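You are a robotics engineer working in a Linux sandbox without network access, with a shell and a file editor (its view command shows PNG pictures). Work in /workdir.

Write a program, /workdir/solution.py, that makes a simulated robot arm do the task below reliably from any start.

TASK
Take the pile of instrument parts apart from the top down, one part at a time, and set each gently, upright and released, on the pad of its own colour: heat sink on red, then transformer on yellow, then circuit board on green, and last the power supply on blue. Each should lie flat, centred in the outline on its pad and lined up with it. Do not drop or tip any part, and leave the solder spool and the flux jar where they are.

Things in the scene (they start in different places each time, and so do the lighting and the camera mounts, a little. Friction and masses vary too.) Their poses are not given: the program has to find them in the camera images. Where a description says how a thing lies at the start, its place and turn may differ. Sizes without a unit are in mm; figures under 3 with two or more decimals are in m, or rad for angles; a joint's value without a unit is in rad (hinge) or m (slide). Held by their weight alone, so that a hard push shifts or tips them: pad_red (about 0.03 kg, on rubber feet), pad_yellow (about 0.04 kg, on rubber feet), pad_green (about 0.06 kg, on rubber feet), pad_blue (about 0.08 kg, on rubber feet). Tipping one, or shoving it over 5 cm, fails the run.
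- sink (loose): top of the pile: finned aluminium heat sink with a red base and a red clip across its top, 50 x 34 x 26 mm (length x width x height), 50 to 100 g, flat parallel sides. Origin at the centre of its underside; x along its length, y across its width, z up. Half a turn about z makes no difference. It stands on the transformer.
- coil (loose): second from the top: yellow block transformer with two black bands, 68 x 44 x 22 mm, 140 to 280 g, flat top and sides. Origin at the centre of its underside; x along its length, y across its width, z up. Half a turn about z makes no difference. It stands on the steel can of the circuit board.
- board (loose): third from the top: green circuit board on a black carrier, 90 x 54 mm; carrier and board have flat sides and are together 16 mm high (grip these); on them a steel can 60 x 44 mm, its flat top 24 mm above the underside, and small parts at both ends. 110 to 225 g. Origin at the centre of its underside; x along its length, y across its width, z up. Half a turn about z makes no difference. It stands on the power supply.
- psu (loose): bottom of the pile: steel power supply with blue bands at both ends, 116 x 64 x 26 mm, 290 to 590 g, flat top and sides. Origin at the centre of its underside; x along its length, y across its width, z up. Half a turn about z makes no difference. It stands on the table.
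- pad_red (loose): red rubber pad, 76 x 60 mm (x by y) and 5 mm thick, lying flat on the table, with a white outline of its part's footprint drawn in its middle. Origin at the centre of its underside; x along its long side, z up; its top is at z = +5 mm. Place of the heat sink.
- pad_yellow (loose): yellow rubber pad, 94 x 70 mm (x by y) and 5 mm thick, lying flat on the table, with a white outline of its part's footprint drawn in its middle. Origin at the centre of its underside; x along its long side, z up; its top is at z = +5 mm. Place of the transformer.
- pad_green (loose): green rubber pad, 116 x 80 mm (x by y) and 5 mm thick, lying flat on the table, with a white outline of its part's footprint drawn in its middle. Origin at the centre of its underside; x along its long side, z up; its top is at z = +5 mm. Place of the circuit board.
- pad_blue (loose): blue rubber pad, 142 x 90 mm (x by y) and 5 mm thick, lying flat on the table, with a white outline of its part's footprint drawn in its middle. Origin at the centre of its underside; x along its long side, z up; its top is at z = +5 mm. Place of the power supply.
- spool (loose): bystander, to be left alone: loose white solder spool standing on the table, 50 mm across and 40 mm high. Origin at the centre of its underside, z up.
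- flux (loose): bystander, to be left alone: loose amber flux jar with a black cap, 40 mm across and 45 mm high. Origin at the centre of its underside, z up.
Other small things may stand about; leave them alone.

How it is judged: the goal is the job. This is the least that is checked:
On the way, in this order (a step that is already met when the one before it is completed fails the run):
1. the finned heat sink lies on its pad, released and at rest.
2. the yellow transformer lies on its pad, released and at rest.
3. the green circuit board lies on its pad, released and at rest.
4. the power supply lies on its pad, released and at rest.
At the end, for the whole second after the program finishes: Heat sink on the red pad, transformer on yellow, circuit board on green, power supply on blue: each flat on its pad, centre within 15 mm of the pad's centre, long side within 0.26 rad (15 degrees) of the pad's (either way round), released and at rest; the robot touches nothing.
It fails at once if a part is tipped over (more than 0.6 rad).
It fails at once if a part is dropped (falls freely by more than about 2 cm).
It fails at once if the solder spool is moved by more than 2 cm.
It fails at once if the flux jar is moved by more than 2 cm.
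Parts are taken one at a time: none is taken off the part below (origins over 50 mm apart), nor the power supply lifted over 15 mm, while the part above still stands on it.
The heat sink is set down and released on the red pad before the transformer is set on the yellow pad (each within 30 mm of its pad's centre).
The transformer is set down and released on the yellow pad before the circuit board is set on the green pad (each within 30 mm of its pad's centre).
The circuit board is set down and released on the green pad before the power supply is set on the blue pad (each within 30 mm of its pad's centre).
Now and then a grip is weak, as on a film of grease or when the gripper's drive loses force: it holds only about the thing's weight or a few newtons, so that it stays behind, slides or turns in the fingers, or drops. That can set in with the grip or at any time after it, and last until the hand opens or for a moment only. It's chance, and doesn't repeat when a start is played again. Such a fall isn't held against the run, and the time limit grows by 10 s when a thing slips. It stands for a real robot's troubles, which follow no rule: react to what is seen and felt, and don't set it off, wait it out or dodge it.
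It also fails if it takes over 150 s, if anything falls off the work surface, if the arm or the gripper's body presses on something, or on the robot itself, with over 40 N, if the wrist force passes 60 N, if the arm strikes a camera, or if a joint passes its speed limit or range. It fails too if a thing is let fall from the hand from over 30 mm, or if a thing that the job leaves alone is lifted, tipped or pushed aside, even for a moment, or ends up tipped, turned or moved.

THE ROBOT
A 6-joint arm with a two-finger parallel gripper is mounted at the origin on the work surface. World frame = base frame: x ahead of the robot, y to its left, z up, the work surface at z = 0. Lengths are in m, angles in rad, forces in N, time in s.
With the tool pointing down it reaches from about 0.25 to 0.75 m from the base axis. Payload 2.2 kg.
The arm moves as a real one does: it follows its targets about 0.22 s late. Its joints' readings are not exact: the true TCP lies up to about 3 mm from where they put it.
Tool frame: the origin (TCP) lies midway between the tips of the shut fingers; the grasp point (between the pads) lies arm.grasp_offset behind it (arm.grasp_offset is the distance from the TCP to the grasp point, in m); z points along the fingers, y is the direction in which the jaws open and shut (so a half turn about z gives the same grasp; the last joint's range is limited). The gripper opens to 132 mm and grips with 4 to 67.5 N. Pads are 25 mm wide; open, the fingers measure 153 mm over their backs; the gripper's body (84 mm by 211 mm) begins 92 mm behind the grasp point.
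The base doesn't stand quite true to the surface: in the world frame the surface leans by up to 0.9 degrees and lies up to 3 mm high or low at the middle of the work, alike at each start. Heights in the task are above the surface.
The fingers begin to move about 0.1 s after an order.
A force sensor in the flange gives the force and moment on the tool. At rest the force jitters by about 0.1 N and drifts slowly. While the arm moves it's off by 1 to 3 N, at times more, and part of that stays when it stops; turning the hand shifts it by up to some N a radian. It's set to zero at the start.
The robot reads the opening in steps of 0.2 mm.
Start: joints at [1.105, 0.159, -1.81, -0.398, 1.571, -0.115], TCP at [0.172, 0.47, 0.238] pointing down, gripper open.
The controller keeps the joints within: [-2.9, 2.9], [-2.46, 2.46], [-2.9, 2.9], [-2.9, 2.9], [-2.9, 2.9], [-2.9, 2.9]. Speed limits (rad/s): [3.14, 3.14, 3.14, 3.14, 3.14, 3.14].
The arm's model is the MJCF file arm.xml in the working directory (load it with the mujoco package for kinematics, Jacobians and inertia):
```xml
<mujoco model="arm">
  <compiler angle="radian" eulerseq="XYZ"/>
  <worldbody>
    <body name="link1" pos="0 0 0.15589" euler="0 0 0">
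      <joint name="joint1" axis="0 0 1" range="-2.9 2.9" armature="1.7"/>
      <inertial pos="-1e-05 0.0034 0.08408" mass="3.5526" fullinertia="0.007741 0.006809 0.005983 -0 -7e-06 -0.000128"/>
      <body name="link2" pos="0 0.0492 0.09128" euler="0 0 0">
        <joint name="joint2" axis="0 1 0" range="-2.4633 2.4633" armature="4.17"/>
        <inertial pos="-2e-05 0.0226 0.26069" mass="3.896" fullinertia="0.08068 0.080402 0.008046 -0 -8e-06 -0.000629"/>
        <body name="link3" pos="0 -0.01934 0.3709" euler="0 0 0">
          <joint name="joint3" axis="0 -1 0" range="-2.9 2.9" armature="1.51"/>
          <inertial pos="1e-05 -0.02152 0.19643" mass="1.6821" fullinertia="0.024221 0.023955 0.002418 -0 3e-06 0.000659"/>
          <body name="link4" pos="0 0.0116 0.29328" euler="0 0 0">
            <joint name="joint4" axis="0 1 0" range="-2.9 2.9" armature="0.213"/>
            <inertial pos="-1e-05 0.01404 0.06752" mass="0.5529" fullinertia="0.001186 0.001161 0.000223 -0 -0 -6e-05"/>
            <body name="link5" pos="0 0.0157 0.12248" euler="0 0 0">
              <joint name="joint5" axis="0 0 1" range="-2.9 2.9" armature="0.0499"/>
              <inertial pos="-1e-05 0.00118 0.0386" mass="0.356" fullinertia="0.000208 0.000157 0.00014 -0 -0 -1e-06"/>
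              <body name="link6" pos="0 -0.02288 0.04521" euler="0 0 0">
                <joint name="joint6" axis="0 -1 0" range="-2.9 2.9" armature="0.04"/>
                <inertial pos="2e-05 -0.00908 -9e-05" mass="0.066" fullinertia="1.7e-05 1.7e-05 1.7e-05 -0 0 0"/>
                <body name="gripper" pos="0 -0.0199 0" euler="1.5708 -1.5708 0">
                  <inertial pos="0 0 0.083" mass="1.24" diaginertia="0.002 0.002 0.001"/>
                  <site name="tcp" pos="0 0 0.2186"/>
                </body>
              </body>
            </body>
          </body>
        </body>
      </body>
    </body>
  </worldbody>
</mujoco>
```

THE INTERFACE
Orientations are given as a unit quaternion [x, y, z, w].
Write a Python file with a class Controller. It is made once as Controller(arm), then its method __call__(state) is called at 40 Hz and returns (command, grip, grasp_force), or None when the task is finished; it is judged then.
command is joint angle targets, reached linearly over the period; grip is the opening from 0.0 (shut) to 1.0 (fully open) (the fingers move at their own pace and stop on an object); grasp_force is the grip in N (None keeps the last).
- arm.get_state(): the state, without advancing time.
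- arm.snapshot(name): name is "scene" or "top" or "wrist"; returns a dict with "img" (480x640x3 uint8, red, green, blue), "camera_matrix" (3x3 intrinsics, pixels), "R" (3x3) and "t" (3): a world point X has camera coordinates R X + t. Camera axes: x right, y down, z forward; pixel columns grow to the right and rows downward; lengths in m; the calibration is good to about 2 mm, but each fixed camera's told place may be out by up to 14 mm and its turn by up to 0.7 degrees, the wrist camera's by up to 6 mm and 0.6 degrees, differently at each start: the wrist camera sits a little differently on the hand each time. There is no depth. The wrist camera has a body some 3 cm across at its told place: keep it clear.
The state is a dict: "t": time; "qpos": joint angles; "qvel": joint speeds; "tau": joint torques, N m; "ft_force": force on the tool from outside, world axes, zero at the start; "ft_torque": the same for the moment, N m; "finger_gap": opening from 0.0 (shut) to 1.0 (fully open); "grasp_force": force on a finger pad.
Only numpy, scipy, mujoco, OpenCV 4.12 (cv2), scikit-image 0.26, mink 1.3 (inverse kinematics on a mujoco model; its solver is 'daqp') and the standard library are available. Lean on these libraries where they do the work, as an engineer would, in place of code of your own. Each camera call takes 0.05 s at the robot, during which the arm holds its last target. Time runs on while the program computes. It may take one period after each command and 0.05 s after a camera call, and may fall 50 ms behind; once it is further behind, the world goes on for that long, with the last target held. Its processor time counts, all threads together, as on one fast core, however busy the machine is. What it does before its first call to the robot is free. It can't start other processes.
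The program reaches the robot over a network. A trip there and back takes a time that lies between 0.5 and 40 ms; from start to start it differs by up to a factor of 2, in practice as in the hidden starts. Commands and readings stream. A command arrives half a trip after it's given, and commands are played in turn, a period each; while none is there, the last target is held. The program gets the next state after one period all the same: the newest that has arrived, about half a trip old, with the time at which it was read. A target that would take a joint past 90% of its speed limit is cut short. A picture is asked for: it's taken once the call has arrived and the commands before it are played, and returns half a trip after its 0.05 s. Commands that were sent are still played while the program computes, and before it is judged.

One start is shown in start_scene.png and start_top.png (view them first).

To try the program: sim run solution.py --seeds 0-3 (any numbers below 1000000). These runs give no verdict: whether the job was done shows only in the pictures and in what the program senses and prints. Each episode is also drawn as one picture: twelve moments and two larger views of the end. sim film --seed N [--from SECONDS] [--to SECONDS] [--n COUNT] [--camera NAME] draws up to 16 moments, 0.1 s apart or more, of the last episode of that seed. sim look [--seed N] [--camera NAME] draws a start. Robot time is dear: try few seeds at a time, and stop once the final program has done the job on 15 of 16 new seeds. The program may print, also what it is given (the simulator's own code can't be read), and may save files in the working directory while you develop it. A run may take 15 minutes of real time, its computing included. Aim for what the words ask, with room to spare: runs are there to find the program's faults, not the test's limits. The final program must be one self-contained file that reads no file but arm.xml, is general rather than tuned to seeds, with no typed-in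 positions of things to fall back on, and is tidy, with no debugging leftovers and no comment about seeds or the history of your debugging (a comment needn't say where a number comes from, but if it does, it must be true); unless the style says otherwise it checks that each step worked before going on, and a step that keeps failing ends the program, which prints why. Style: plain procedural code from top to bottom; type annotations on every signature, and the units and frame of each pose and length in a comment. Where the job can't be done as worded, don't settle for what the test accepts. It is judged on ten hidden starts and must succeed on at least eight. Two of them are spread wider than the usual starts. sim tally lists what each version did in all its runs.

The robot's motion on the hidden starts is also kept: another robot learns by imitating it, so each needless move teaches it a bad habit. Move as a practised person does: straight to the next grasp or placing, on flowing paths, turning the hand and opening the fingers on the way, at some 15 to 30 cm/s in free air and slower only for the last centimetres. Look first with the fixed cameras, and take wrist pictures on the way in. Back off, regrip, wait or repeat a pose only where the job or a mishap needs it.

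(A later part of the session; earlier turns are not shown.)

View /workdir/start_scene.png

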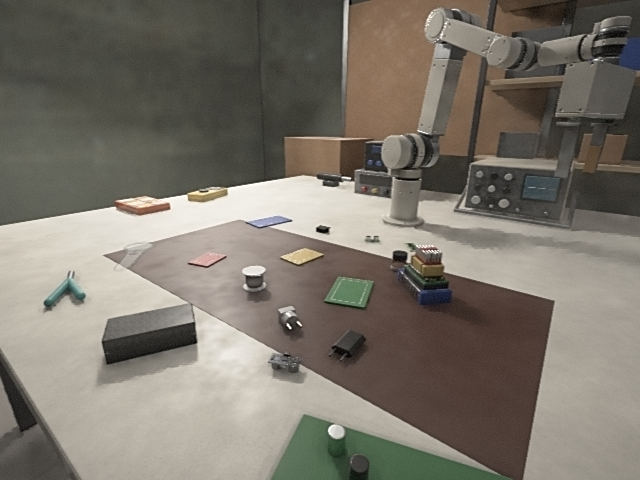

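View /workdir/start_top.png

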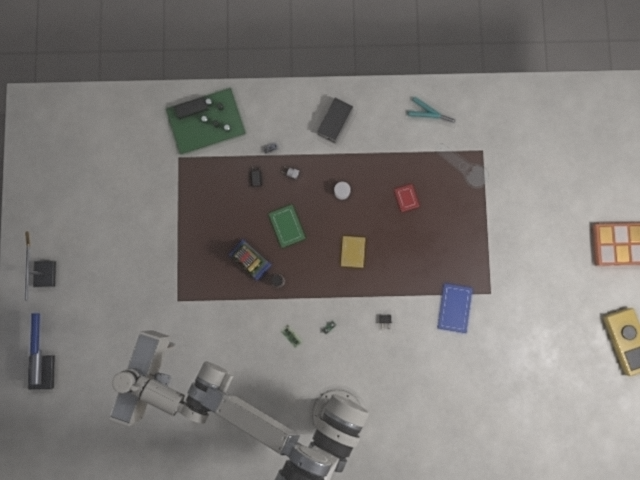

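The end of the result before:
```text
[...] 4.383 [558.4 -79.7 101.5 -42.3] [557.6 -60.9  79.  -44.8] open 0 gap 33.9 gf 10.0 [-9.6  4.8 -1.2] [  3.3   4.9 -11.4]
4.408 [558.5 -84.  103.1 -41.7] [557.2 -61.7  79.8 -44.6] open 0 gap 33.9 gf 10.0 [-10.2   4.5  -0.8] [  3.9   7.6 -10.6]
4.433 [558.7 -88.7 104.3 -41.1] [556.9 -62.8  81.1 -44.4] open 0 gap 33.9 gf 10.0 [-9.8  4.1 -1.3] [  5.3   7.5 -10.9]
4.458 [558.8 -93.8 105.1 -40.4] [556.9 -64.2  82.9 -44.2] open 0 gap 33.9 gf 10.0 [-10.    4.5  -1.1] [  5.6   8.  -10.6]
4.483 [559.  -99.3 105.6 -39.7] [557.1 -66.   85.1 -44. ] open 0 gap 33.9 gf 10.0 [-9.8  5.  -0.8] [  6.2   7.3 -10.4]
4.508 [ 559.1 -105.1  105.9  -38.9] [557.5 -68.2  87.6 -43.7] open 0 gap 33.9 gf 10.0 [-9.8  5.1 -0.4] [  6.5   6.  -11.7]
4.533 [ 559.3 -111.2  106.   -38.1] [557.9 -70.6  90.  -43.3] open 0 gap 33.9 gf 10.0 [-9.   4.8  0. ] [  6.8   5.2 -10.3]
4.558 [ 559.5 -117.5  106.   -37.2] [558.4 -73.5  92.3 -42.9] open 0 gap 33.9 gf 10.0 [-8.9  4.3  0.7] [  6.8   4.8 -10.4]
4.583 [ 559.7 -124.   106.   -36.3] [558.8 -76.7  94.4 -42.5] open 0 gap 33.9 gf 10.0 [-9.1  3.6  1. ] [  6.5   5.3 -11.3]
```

```bash
cd /workdir; python - <<'E'
s=open('solution.py').read()
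def rep(a,b,n=1):
    global s
    assert s.count(a)>=1,a
    s=s.replace(a,b)
def between(a,b,new):
    global s
    i=s.index(a); j=s.index(b,i); s=s[:i]+new+s[j:]
rep("ATTEMPTS = 5 ","LEAD = 0.11               # s of speed added to each target, against the arm's sluggishness\nATTEMPTS = 5 ")
rep("    return blue\n","    return np.minimum(np.minimum(red, green), blue)\n")
rep("(35, 30, 16, 26, 70)","(35, 30, 16, 26, 40)")
between("SINK_EDGES =","# The tip and the far",'''FIN_OFFSETS = (3.2, 9.45, 15.75)  # mm from the heat sink's middle
SINK_EDGES = np.vstack([
    rectangle(11.8, 33.8, 26, RED, spacing=1.5),
    mirrored(*[edge((8, y + 1.25 * side, 25.5), (23, y + 1.25 * side, 25.5), (0, -side, 0), PALE,
                    spacing=5) for y in FIN_OFFSETS for side in (1, -1)],
             *[edge((24.7, y - 1, 25.5), (24.7, y + 1, 25.5), (-1, 0, 0), PALE)
               for y in FIN_OFFSETS])])
COIL_EDGES = mirrored(
    edge((33.7, 0, 21), (33.7, 19, 21), (-1, 0, 0), YELLOW, depth=20),
    edge((0, 21.8, 21), (19, 21.8, 21), (0, -1, 0), YELLOW, depth=20),
    edge((26, 21.8, 21), (32, 21.8, 21), (0, -1, 0), YELLOW, depth=20),
    edge((20.5, 0, 22), (20.5, 20, 22), (-1, 0, 0), YELLOW),
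    edge((24.5, 0, 22), (24.5, 20, 22), (1, 0, 0), YELLOW))
BOARD_EDGES = np.vstack([rectangle(90, 54, 16, GREEN, spacing=4), rectangle(58.8, 43.3, 24, PALE)])
BAND_EDGES = mirrored(
    edge((58.2, 0, 26.3), (58.2, 31, 26.3), (-1, 0, 0), BLUE),
    edge((48.2, 0, 26.3), (48.2, 31, 26.3), (1, 0, 0), BLUE),
    edge((49, 32.3, 26.3), (57, 32.3, 26.3), (0, -1, 0), BLUE, spacing=1.5))
PSU_EDGES = np.vstack([BAND_EDGES,
                       mirrored(edge((0, 31.6, 26), (46, 31.6, 26), (0, -1, 0), PALE))])

''')
rep("PILE_EDGES = np.vstack([PSU_EDGES,","PILE_EDGES = np.vstack([BAND_EDGES[::2],")
rep('''def rectangle(length: float, width: float, z: float, cue: int, inside: bool = True,
              spacing: float = 3.0) -> np.ndarray:
    """A centred level rectangle (mm, object frame) with the cue inside it or around it."""
    x, y, sign = length / 2, width / 2, -1 if inside else 1
    return mirrored(edge((x, 0, z), (x, y - 1, z), (sign, 0, 0), cue, spacing=spacing),
                    edge((0, y, z), (x - 1, y, z), (0, sign, 0), cue, spacing=spacing))''','''def rectangle(length: float, width: float, z: float, cue: int, spacing: float = 3.0) -> np.ndarray:
    """A centred level rectangle (mm, object frame) with the cue inside it."""
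    x, y = length / 2, width / 2
    return mirrored(edge((x, 0, z), (x, y - 1, z), (-1, 0, 0), cue, spacing=spacing),
                    edge((0, y, z), (x - 1, y, z), (0, -1, 0), cue, spacing=spacing))''')
between("def measure_edges","def refine",'''def measure_edges(light: np.ndarray, cues: np.ndarray, pixels: np.ndarray, normals: np.ndarray,
                  reach: float) -> tuple[np.ndarray, np.ndarray]:
    """Offset (pixels) and weight of the steepest rise of each cue within reach along its normal.

    The weight runs from 0 to 1 and is NaN for a hidden sample.
    """
    steps = np.arange(-reach - 1.5, reach + 1.6, 0.5)
    probes = (pixels[:, None] + steps[:, None] * normals[:, None]).astype(np.float32)
    rgb = cv2.remap(light, probes, None, cv2.INTER_LINEAR, borderValue=(np.nan,) * 3)
    rows = np.arange(len(cues))
    linear, shown = (np.array([cue_strength(values, cue) for cue in range(5)])[cues, rows]
                     for values in (rgb, np.sqrt(rgb)))
    slopes = np.nan_to_num(linear[:, 4:] - linear[:, :-4])
    peak = 1 + np.argmax(slopes[:, 1:-1], axis=1)
    before, top, after = (slopes[rows, peak + shift] for shift in (-1, 0, 1))
    between = np.clip((after - before) / np.maximum(2 * top - before - after, 1e-6), -1, 1)
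    rise = (shown[rows, peak + 5] - shown[rows, peak - 1]) / np.take(CLEAR_CUE, cues)
    weights = np.clip(1.8 * rise - 0.3, 0, 1) * (top >= np.maximum(before, after))
    return steps[peak + 2] + between / 4, np.where(np.isnan(linear).any(axis=1), np.nan, weights)


''')
rep("np.square(view.image / 255)","np.square(view.image)")
rep("measure_edges(light, edges[:, CUE], pixels","measure_edges(light, edges[:, CUE].astype(int), pixels")
between("    together = np.ones(","    for cue, sigma in ((RED",'''    rim = [(REACH * np.cos(angle), REACH * np.sin(angle), 0) for angle in np.linspace(-1.6, 1.6, 17)]
    together = np.isnan(hide(view, np.eye(4), np.array(rim)).image[..., 0]).astype(np.float32)
''')
between("        if np.hypot(*spot[:2]) < 0.85:\n            sightings.append(locate(view, PILE","# -------",'''        pile = locate(view, PILE_EDGES, make_pose((*spot[:2], 0)), (0.03, 0.03, 0, 0, 0, np.pi / 2))
        if pile.support > 0.5:
            return pile
    return None


''')
rep("    sightings = []\n    for _ in range(3):","    for _ in range(6):")
rep("< 0.85]","< REACH]")
rep("INNER_RADIUS =","REACH = 0.85              # m from the base axis within which things are looked for\nINNER_RADIUS =")
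rep("deque(maxlen=16)","deque(maxlen=40)")
rep("    robot.origin[2] = hand_pose(robot)[2, 3]\n","    robot.origin[:3] = hand_pose(robot)[:3, 3]\n")
rep("command the height at which the hand is","command the point at which the hand is")
rep("    tool = BASE_FROM_TABLE @ pose_of(planned(robot, robot.clock)) @ TOOL_FROM_HAND\n","""    now, soon = planned(robot, [robot.clock, robot.clock + PERIOD])
    tool = BASE_FROM_TABLE @ pose_of(now + (soon - now) * LEAD / PERIOD) @ TOOL_FROM_HAND
""")
rep("times[left > 0.003]","times[left > 0.001]")
between("    inner, outer = finger_gap","def survey",'''    return hide(view, hand, box_corners((-0.06, -0.15, 0.098), (0.009, 0.15, 0.11))), hand


def past_fingers(robot: Robot, view: View, hand: np.ndarray) -> View:
    """A wrist view, taken with the hand at a pose (table frame), with the fingers blanked out."""
    inner = finger_gap(robot) / 2 - 0.001
    outer = max(finger_gap(robot), robot.opening) / 2 + 0.012
    solids = [box_corners((-0.014, side * inner, low), (0.014, side * far, 0.1))
              for side in (1, -1) for low, far in ((0, outer), (0.092, outer + 0.04))]
    return hide(view, hand, *solids)


''')
rep("with the gripper blanked out","with the gripper's body blanked out")
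rep("    seen_close: set[int] = field(default_factory=set)  # parts that the wrist camera has placed\n","")
rep("            scene.seen_close.add(index)\n            return\n","            return\n")
between("def look_at_part","def look_at_pad",'''def look_at_part(robot: Robot, scene: Scene, index: int) -> bool:
    """Measure a part from the wrist; the first look takes in the whole pile."""
    view = past_fingers(robot, *wrist_view(robot))
    if not scene.landmarks:
        pile = locate(view, PILE_EDGES, scene.parts[-1], (0.048, 0.048, 0, 0, 0, 0.2))
        if pile.support < 0.35:
            return False
        add_landmark(scene, len(PARTS), scene.parts[-1], pile.pose)
        scene.parts = [pile.pose @ make_pose((0, 0, part.level)) for part in PARTS]
    seen = locate(view, PARTS[index].edges, scene.parts[index], (0.014, 0.014, 0.0015, 0, 0, 0.45))
    if seen.support < 0.5 or seen.doubt[:2].max() > 0.001:
        return False
    scene.parts[index] = seen.pose
    return True


''')
between("    if index not in scene.seen_close:","    deadline = end_time(robot) + 1.0",'''    yield from run_until(robot, arrival - 0.45)
    if not look_at_part(robot, scene, index):
        yield from run_until(robot, arrival)
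        if not look_at_part(robot, scene, index):
            raise Mishap("it is not where it was expected")
    goal = grasp_place(scene, index, yaw)
    steer(robot, goal, with_height=False)
    descend(robot, goal[2], free)
''')
rep("free = height - top - 0.004","free = height - top - 0.006")
rep("    yield from run_until(robot, arrival - 0.5)\n","    yield from run_until(robot, arrival - 0.65)\n")
rep("look_at_pad(view, scene, index, hand @ in_hand)","look_at_pad(past_fingers(robot, view, hand), scene, index, hand @ in_hand)")
rep("        view, _ = wrist_view(robot)\n        sightings","        view = past_fingers(robot, *wrist_view(robot))\n        sightings")
open('solution.py','w').write(s)
E
OMP_NUM_THREADS=1 python dev/t_top.py | awk 'NR<=2{print} NR>2{printf "%s | ", $0; if(NR%2==0) print ""}'
cat > dev/refit.py <<'E'
import sys,pickle; sys.path.insert(0,'.')
from solution import *
import solution as S
np.set_printoptions(precision=1,suppress=True,linewidth=200)
E=dict(zip('sink coil board psu padr pady padg padb pile'.split(),[p.edges for p in PARTS]+PAD_EDGES+[PILE_EDGES]))
U=np.array([1000,1000,1000,57.3,57.3])
d=pickle.load(open(f'dev/data/run_{sys.argv[1]}.pkl','rb'))
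for f in d['fits']:
    p=d['pics'][f['pic']]
    if p['name']!='wrist': continue
    v=View(p['img'].astype('f4'),p['camera_matrix'],f['camera']); hand=np.linalg.inv(f['camera'])@d['mount'][1]
    v=hide(v,hand,box_corners((-0.06, -0.15, 0.098), (0.009, 0.15, 0.11)))
    class R: state=p['state']; opening=p['opening']
    if f['spread'][1]>0.005: v=past_fingers(R,v,hand)
    r=locate(v,E[f['name']],f['guess'],f['spread'])
    print(f"{f['t']:5.1f} p{f['pic']:<2d} {f['name']:6s} sup {r.support:.2f} at",place_of(r.pose)*U,'vs guess',place_of(np.linalg.inv(f['guess'])@r.pose)*U,'doubt',r.doubt[:3]*1000,r.doubt[4:]*57.3)
E
python dev/refit.py 1bcba6
```

```text
[-2.76 -5.23 -1.78  0.05 -0.05  0.11  0.96  0.03] truth -3.07,-5.22,-1.99 .12,-.14,.43
[-0.83 -1.79 -1.29 -0.21  0.01  0.4   0.97  0.02] [2.9  2.42 2.62 0.14 0.06 0.2  0.08 0.01] [5.36 6.87 5.65 0.44 0.15 0.74 1.   0.04] [0.68 0.73 0.75 0.86 0.92 0.93 0.96 0.96]
True 0.89 [0.76 1.   0.82 0.77 0.79] | True 1.04 [0.77 1.   0.99 0.75 0.73] | 
True 0.44 [0.77 1.   0.94 0.66 0.66] | True 0.27 [0.85 1.   1.   0.76 0.57] | 
True 0.3 [0.55 1.   0.95 0.75 0.73] | True 0.29 [0.8  1.   0.98 0.8  0.8 ] | 
True 0.28 [0.69 1.   1.   0.71 0.66] | True 0.27 [0.89 1.   1.   0.74 0.54] | 
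True 0.29 [0.86 1.   1.   0.82 0.65] | True 0.28 [0.82 1.   1.   0.88 0.66] | 
True 0.27 [0.81 1.   1.   0.77 0.74] | True 0.27 [0.88 1.   0.99 0.69 0.66] | 
True 0.27 [0.73 1.   0.98 0.79 0.69] | True 0.41 [0.88 1.   1.   0.85 0.17 0.21 0.54] | 
True 0.28 [0.88 1.   0.98 0.69 0.65] | True 0.27 [0.94 1.   1.   0.81 0.65] | 
True 0.21 [0.88 1.   0.78 0.86 0.56] | True 0.21 [0.81 1.   0.88 0.78 0.57] | 
True 0.15 [0.88 1.   1.   0.78 0.61] | True 0.15 [0.92 1.   1.   0.84 0.68] | 
True 0.21 [0.91 1.   1.   0.8  0.7 ] | False 0.41 [0.89 1.   0.97 0.74 0.43 0.45 0.18 0.44 0.44 0.43] | 
True 0.38 [0.86 1.   0.98 0.82 0.76] | True 0.21 [0.93 1.   0.97 0.76 0.8 ] | 
True 0.19 [0.89 1.   1.   0.82 0.75] | False 0.39 [0.68 1.   0.81 0.66 0.17 0.18 0.48 0.18 0.24 0.18] | 
True 0.19 [0.67 1.   1.   0.82 0.59] | True 0.22 [0.69 1.   1.   0.91 0.63] | 
  2.7 p2  pile   sup 0.61 at [556.6 -59.3  -0.  -56.1  -0. ] vs guess [26.9 -2.1 -0.  -0.9 -0. ] doubt [0.2 0.4 0.1] [0.  0.5]
  2.7 p2  sink   sup 0.93 at [557.3 -59.4  72.  -46.    0. ] vs guess [ 0.6  0.7  0.  10.1 -0. ] doubt [0.5 0.4 2. ] [0.  0.9]
  2.7 p2  coil   sup 0.62 at [556.1 -60.6  50.  -48.5  -0. ] vs guess [ 0.9 -1.   0.   7.6 -0. ] doubt [0.2 0.3 0.1] [0.  0.8]
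  3.1 p3  sink   sup 0.95 at [557.9 -59.   71.6 -45.1  -0. ] vs guess [ 0.2  0.8 -1.3  0.7 -0. ] doubt [0.1 0.1 1.2] [0.  0.3]
  5.1 p4  sink   sup 0.82 at [ 563.8 -195.4  101.   -26.6   -0.1] vs guess [-0.5 -0.1 -2.6  0.   0.4] doubt [1.  0.1 1.3] [1.3 0. ]
  5.1 p4  padr   sup 1.00 at [ 565.1 -305.3    0.3  -12.6    0. ] vs guess [ 1.2 -3.3  0.3 -0.3  0. ] doubt [0.2 0.3 0.9] [0.  0.3]
  6.8 p5  sink   sup 0.95 at [ 566.5 -306.1    5.7  -12.3   -0.1] vs guess [ 1.  -0.3 -0.3  0.3  0. ] doubt [0.4 0.1 0.9] [0.  0.3]
  8.7 p6  coil   sup 0.97 at [557.3 -60.1  50.4 -48.4   0. ] vs guess [ 0.4  0.7  0.4 -0.2  0. ] doubt [0.4 0.2 0.9] [0.  0.5]
  8.7 p6  board  sup 0.52 at [555.2 -58.9  26.  -53.4   0. ] vs guess [-1.  -0.8  0.   2.8  0. ] doubt [0.3 0.2 0.1] [0.  0.5]
 11.4 p7  coil   sup 0.79 at [524.9 297.   81.1 -13.5  -0.4] vs guess [ 0.1 -0.   0.1  0.  -0.3] doubt [0.4 0.1 0.7] [0.6 0. ]
 11.4 p7  pady   sup 1.00 at [519.3 403.7   1.4  -3.   -0. ] vs guess [ 3.5 -3.6  1.4 -0.3  0. ] doubt [0.2 0.6 1.1] [0.  0.3]
 14.1 p8  coil   sup 0.71 at [520.1 403.    5.   -2.7  -0.1] vs guess [ 0.5 -0.9  2.9  0.2  0. ] doubt [0.3 0.2 0.7] [0.  0.4]
 16.3 p9  board  sup 0.90 at [556.  -60.7  25.9 -53.6   0. ] vs guess [ 1.  -1.2 -0.1  2.6  0. ] doubt [0.2 0.3 0.7] [0.  0.2]
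 16.3 p9  psu    sup 0.62 at [557.3 -59.4   0.  -56.2   0. ] vs guess [ 0.6  0.7  0.  -0.  -0. ] doubt [0.2 0.2 0.1] [0.  0.2]
 16.7 p10 board  sup 0.94 at [556.3 -60.7  25.6 -53.8   0. ] vs guess [ 0.7 -0.3 -2.  -0.4  0. ] doubt [0.2 0.1 0.6] [0.  0.3]
 19.0 p11 board  sup 0.92 at [ 424.  -209.7   71.3  -18.6    1. ] vs guess [-0.3 -0.  -1.   0.   0.7] doubt [0.4 0.1 0.6] [0.8 0. ]
 19.0 p11 padg   sup 0.98 at [ 352.5 -292.2   -0.2    1.8    0. ] vs guess [ 0.8 -1.6 -0.2  1.1  0. ] doubt [0.6 0.6 1.8] [0.  0.3]
 20.4 p12 board  sup 0.62 at [ 354.4 -294.5    6.2    1.9   -0.2] vs guess [ 0.8 -1.  -2.5  0.3 -0. ] doubt [0.2 0.2 0.7] [0.  0.3]
 22.3 p13 psu    sup 0.97 at [557.9 -59.7   0.6 -56.4   0. ] vs guess [ 0.7  0.6  0.6 -0.1 -0. ] doubt [0.2 0.1 0.4] [0.  0.2]
 24.0 p14 psu    sup 1.00 at [562.9 -56.1   0.8 -56.4   0. ] vs guess [  5.3   4.2  -1.2 -56.4   0. ] doubt [0.3 0.2 0.7] [0.5 0.2]
 24.6 p15 psu    sup 1.00 at [563.  -56.1   0.8 -56.4   0.1] vs guess [-0.4  0.1 -2.   0.   0. ] doubt [0.2 0.1 0.6] [0.  0.2]
 27.1 p16 psu    sup 0.88 at [535.5 109.4  60.  -25.   -1.7] vs guess [  0.4  -0.  -12.3   0.   -2. ] doubt [0.6 0.1 0.7] [1. 0.]
 27.1 p16 padb   sup 0.79 at [517.9 216.1   0.2  -5.1   0. ] vs guess [ 0.7  0.9  0.2 -0.3  0. ] doubt [0.2 0.7 1. ] [0.  0.3]
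 28.4 p17 psu    sup 0.90 at [521.1 216.2   8.5  -4.9  -0.4] vs guess [ 1.1 -0.8 -2.1  0.2 -0. ] doubt [0.1 0.1 0.5] [0.  0.2]
 29.8 p18 psu    sup 0.60 at [520.3 216.6   6.5  -4.7   0.4] vs guess [-1.4 -4.4  4.5 -4.7  0.4] doubt [0.3 0.3 1. ] [0.5 0.3]
```

```bash
cd /workdir; sed -i 's/BAND_EDGES\[::2\]/BAND_EDGES/' solution.py; cat > dev/t_top2.py <<'E'
import sys,pickle,glob,time; sys.path.insert(0,'.')
from solution import *
import solution as S
cv2.setNumThreads(1)
np.set_printoptions(precision=2,suppress=True,linewidth=200)
d=pickle.load(open('dev/data/start_1bcba6.pkl','rb'))
class Arm:
    def __init__(s,d): s.d=d
    def get_state(s): return s.d['state']
    def snapshot(s,n): return s.d[n]
orig=S.locate; last=[]
def rf(v,e,g,s):
    r=orig(v,e,g,s)
    if e is PILE_EDGES: last.append((g,r))
    return r
S.locate=rf
ims=[]
for f in sorted(glob.glob('dev/looks/top_*.png')):
    c=dict(d['top'],img=cv2.imread(f)[...,::-1]); r=make_robot(Arm(dict(d,top=c))); last.clear(); sc=survey(r); v=take_view(r,'top')
    bad=sc is None or len(last)>1 or last[-1][1].support<.6
    print(f[-7:-4],sc is not None,[(round(s.support,2).item(),round(np.linalg.norm(g[:2,3]-s.pose[:2,3])*1000)) for g,s in last])
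    if bad:
        im=cv2.resize(c['img'][...,::-1],None,fx=2,fy=2)
        for k,(g,s) in enumerate(last):
            u=project(v.lens,v.camera@g,np.array([0,0,.098]))*2; cv2.putText(im,str(k),tuple(u.astype(int)),0,.6,(0,255,255),1)
            for u in project(v.lens,v.camera@s.pose,PILE_EDGES[:,:3]): im[int(u[1]*2+1),int(u[0]*2+1)]=(255,255,0)
        ims.append(im[200:760,220:1120])
ims=ims[:6]
if len(ims)%2: ims.append(ims[0]*0)
if ims: cv2.imwrite('/tmp/m.png',np.vstack([np.hstack(ims[i:i+2]) for i in range(0,len(ims),2)]))
E
OMP_NUM_THREADS=1 python dev/t_top2.py
```

View /tmp/m.png

```text
_10 True [(0.75, 7)]
_11 True [(0.85, 3)]
_12 True [(0.69, 5)]
_13 True [(0.56, 13)]
_14 True [(0.73, 7)]
_15 True [(0.73, 5)]
_16 True [(0.77, 8)]
_17 True [(0.73, 5)]
_18 True [(0.65, 6)]
_19 True [(0.16, 20), (0.14, 35), (0.63, 3)]
_20 True [(0.68, 6)]
_21 True [(0.67, 6)]
_22 True [(0.74, 5)]
_23 True [(0.55, 11)]
_24 True [(0.68, 4)]
_25 True [(0.7, 8)]
_26 True [(0.68, 8)]
_27 True [(0.52, 13)]
_28 True [(0.8, 3)]
_29 True [(0.74, 3)]
_30 True [(0.79, 3)]
_31 True [(0.17, 16), (0.16, 27), (0.52, 1)]
_32 True [(0.59, 9)]
_33 True [(0.69, 6)]
```

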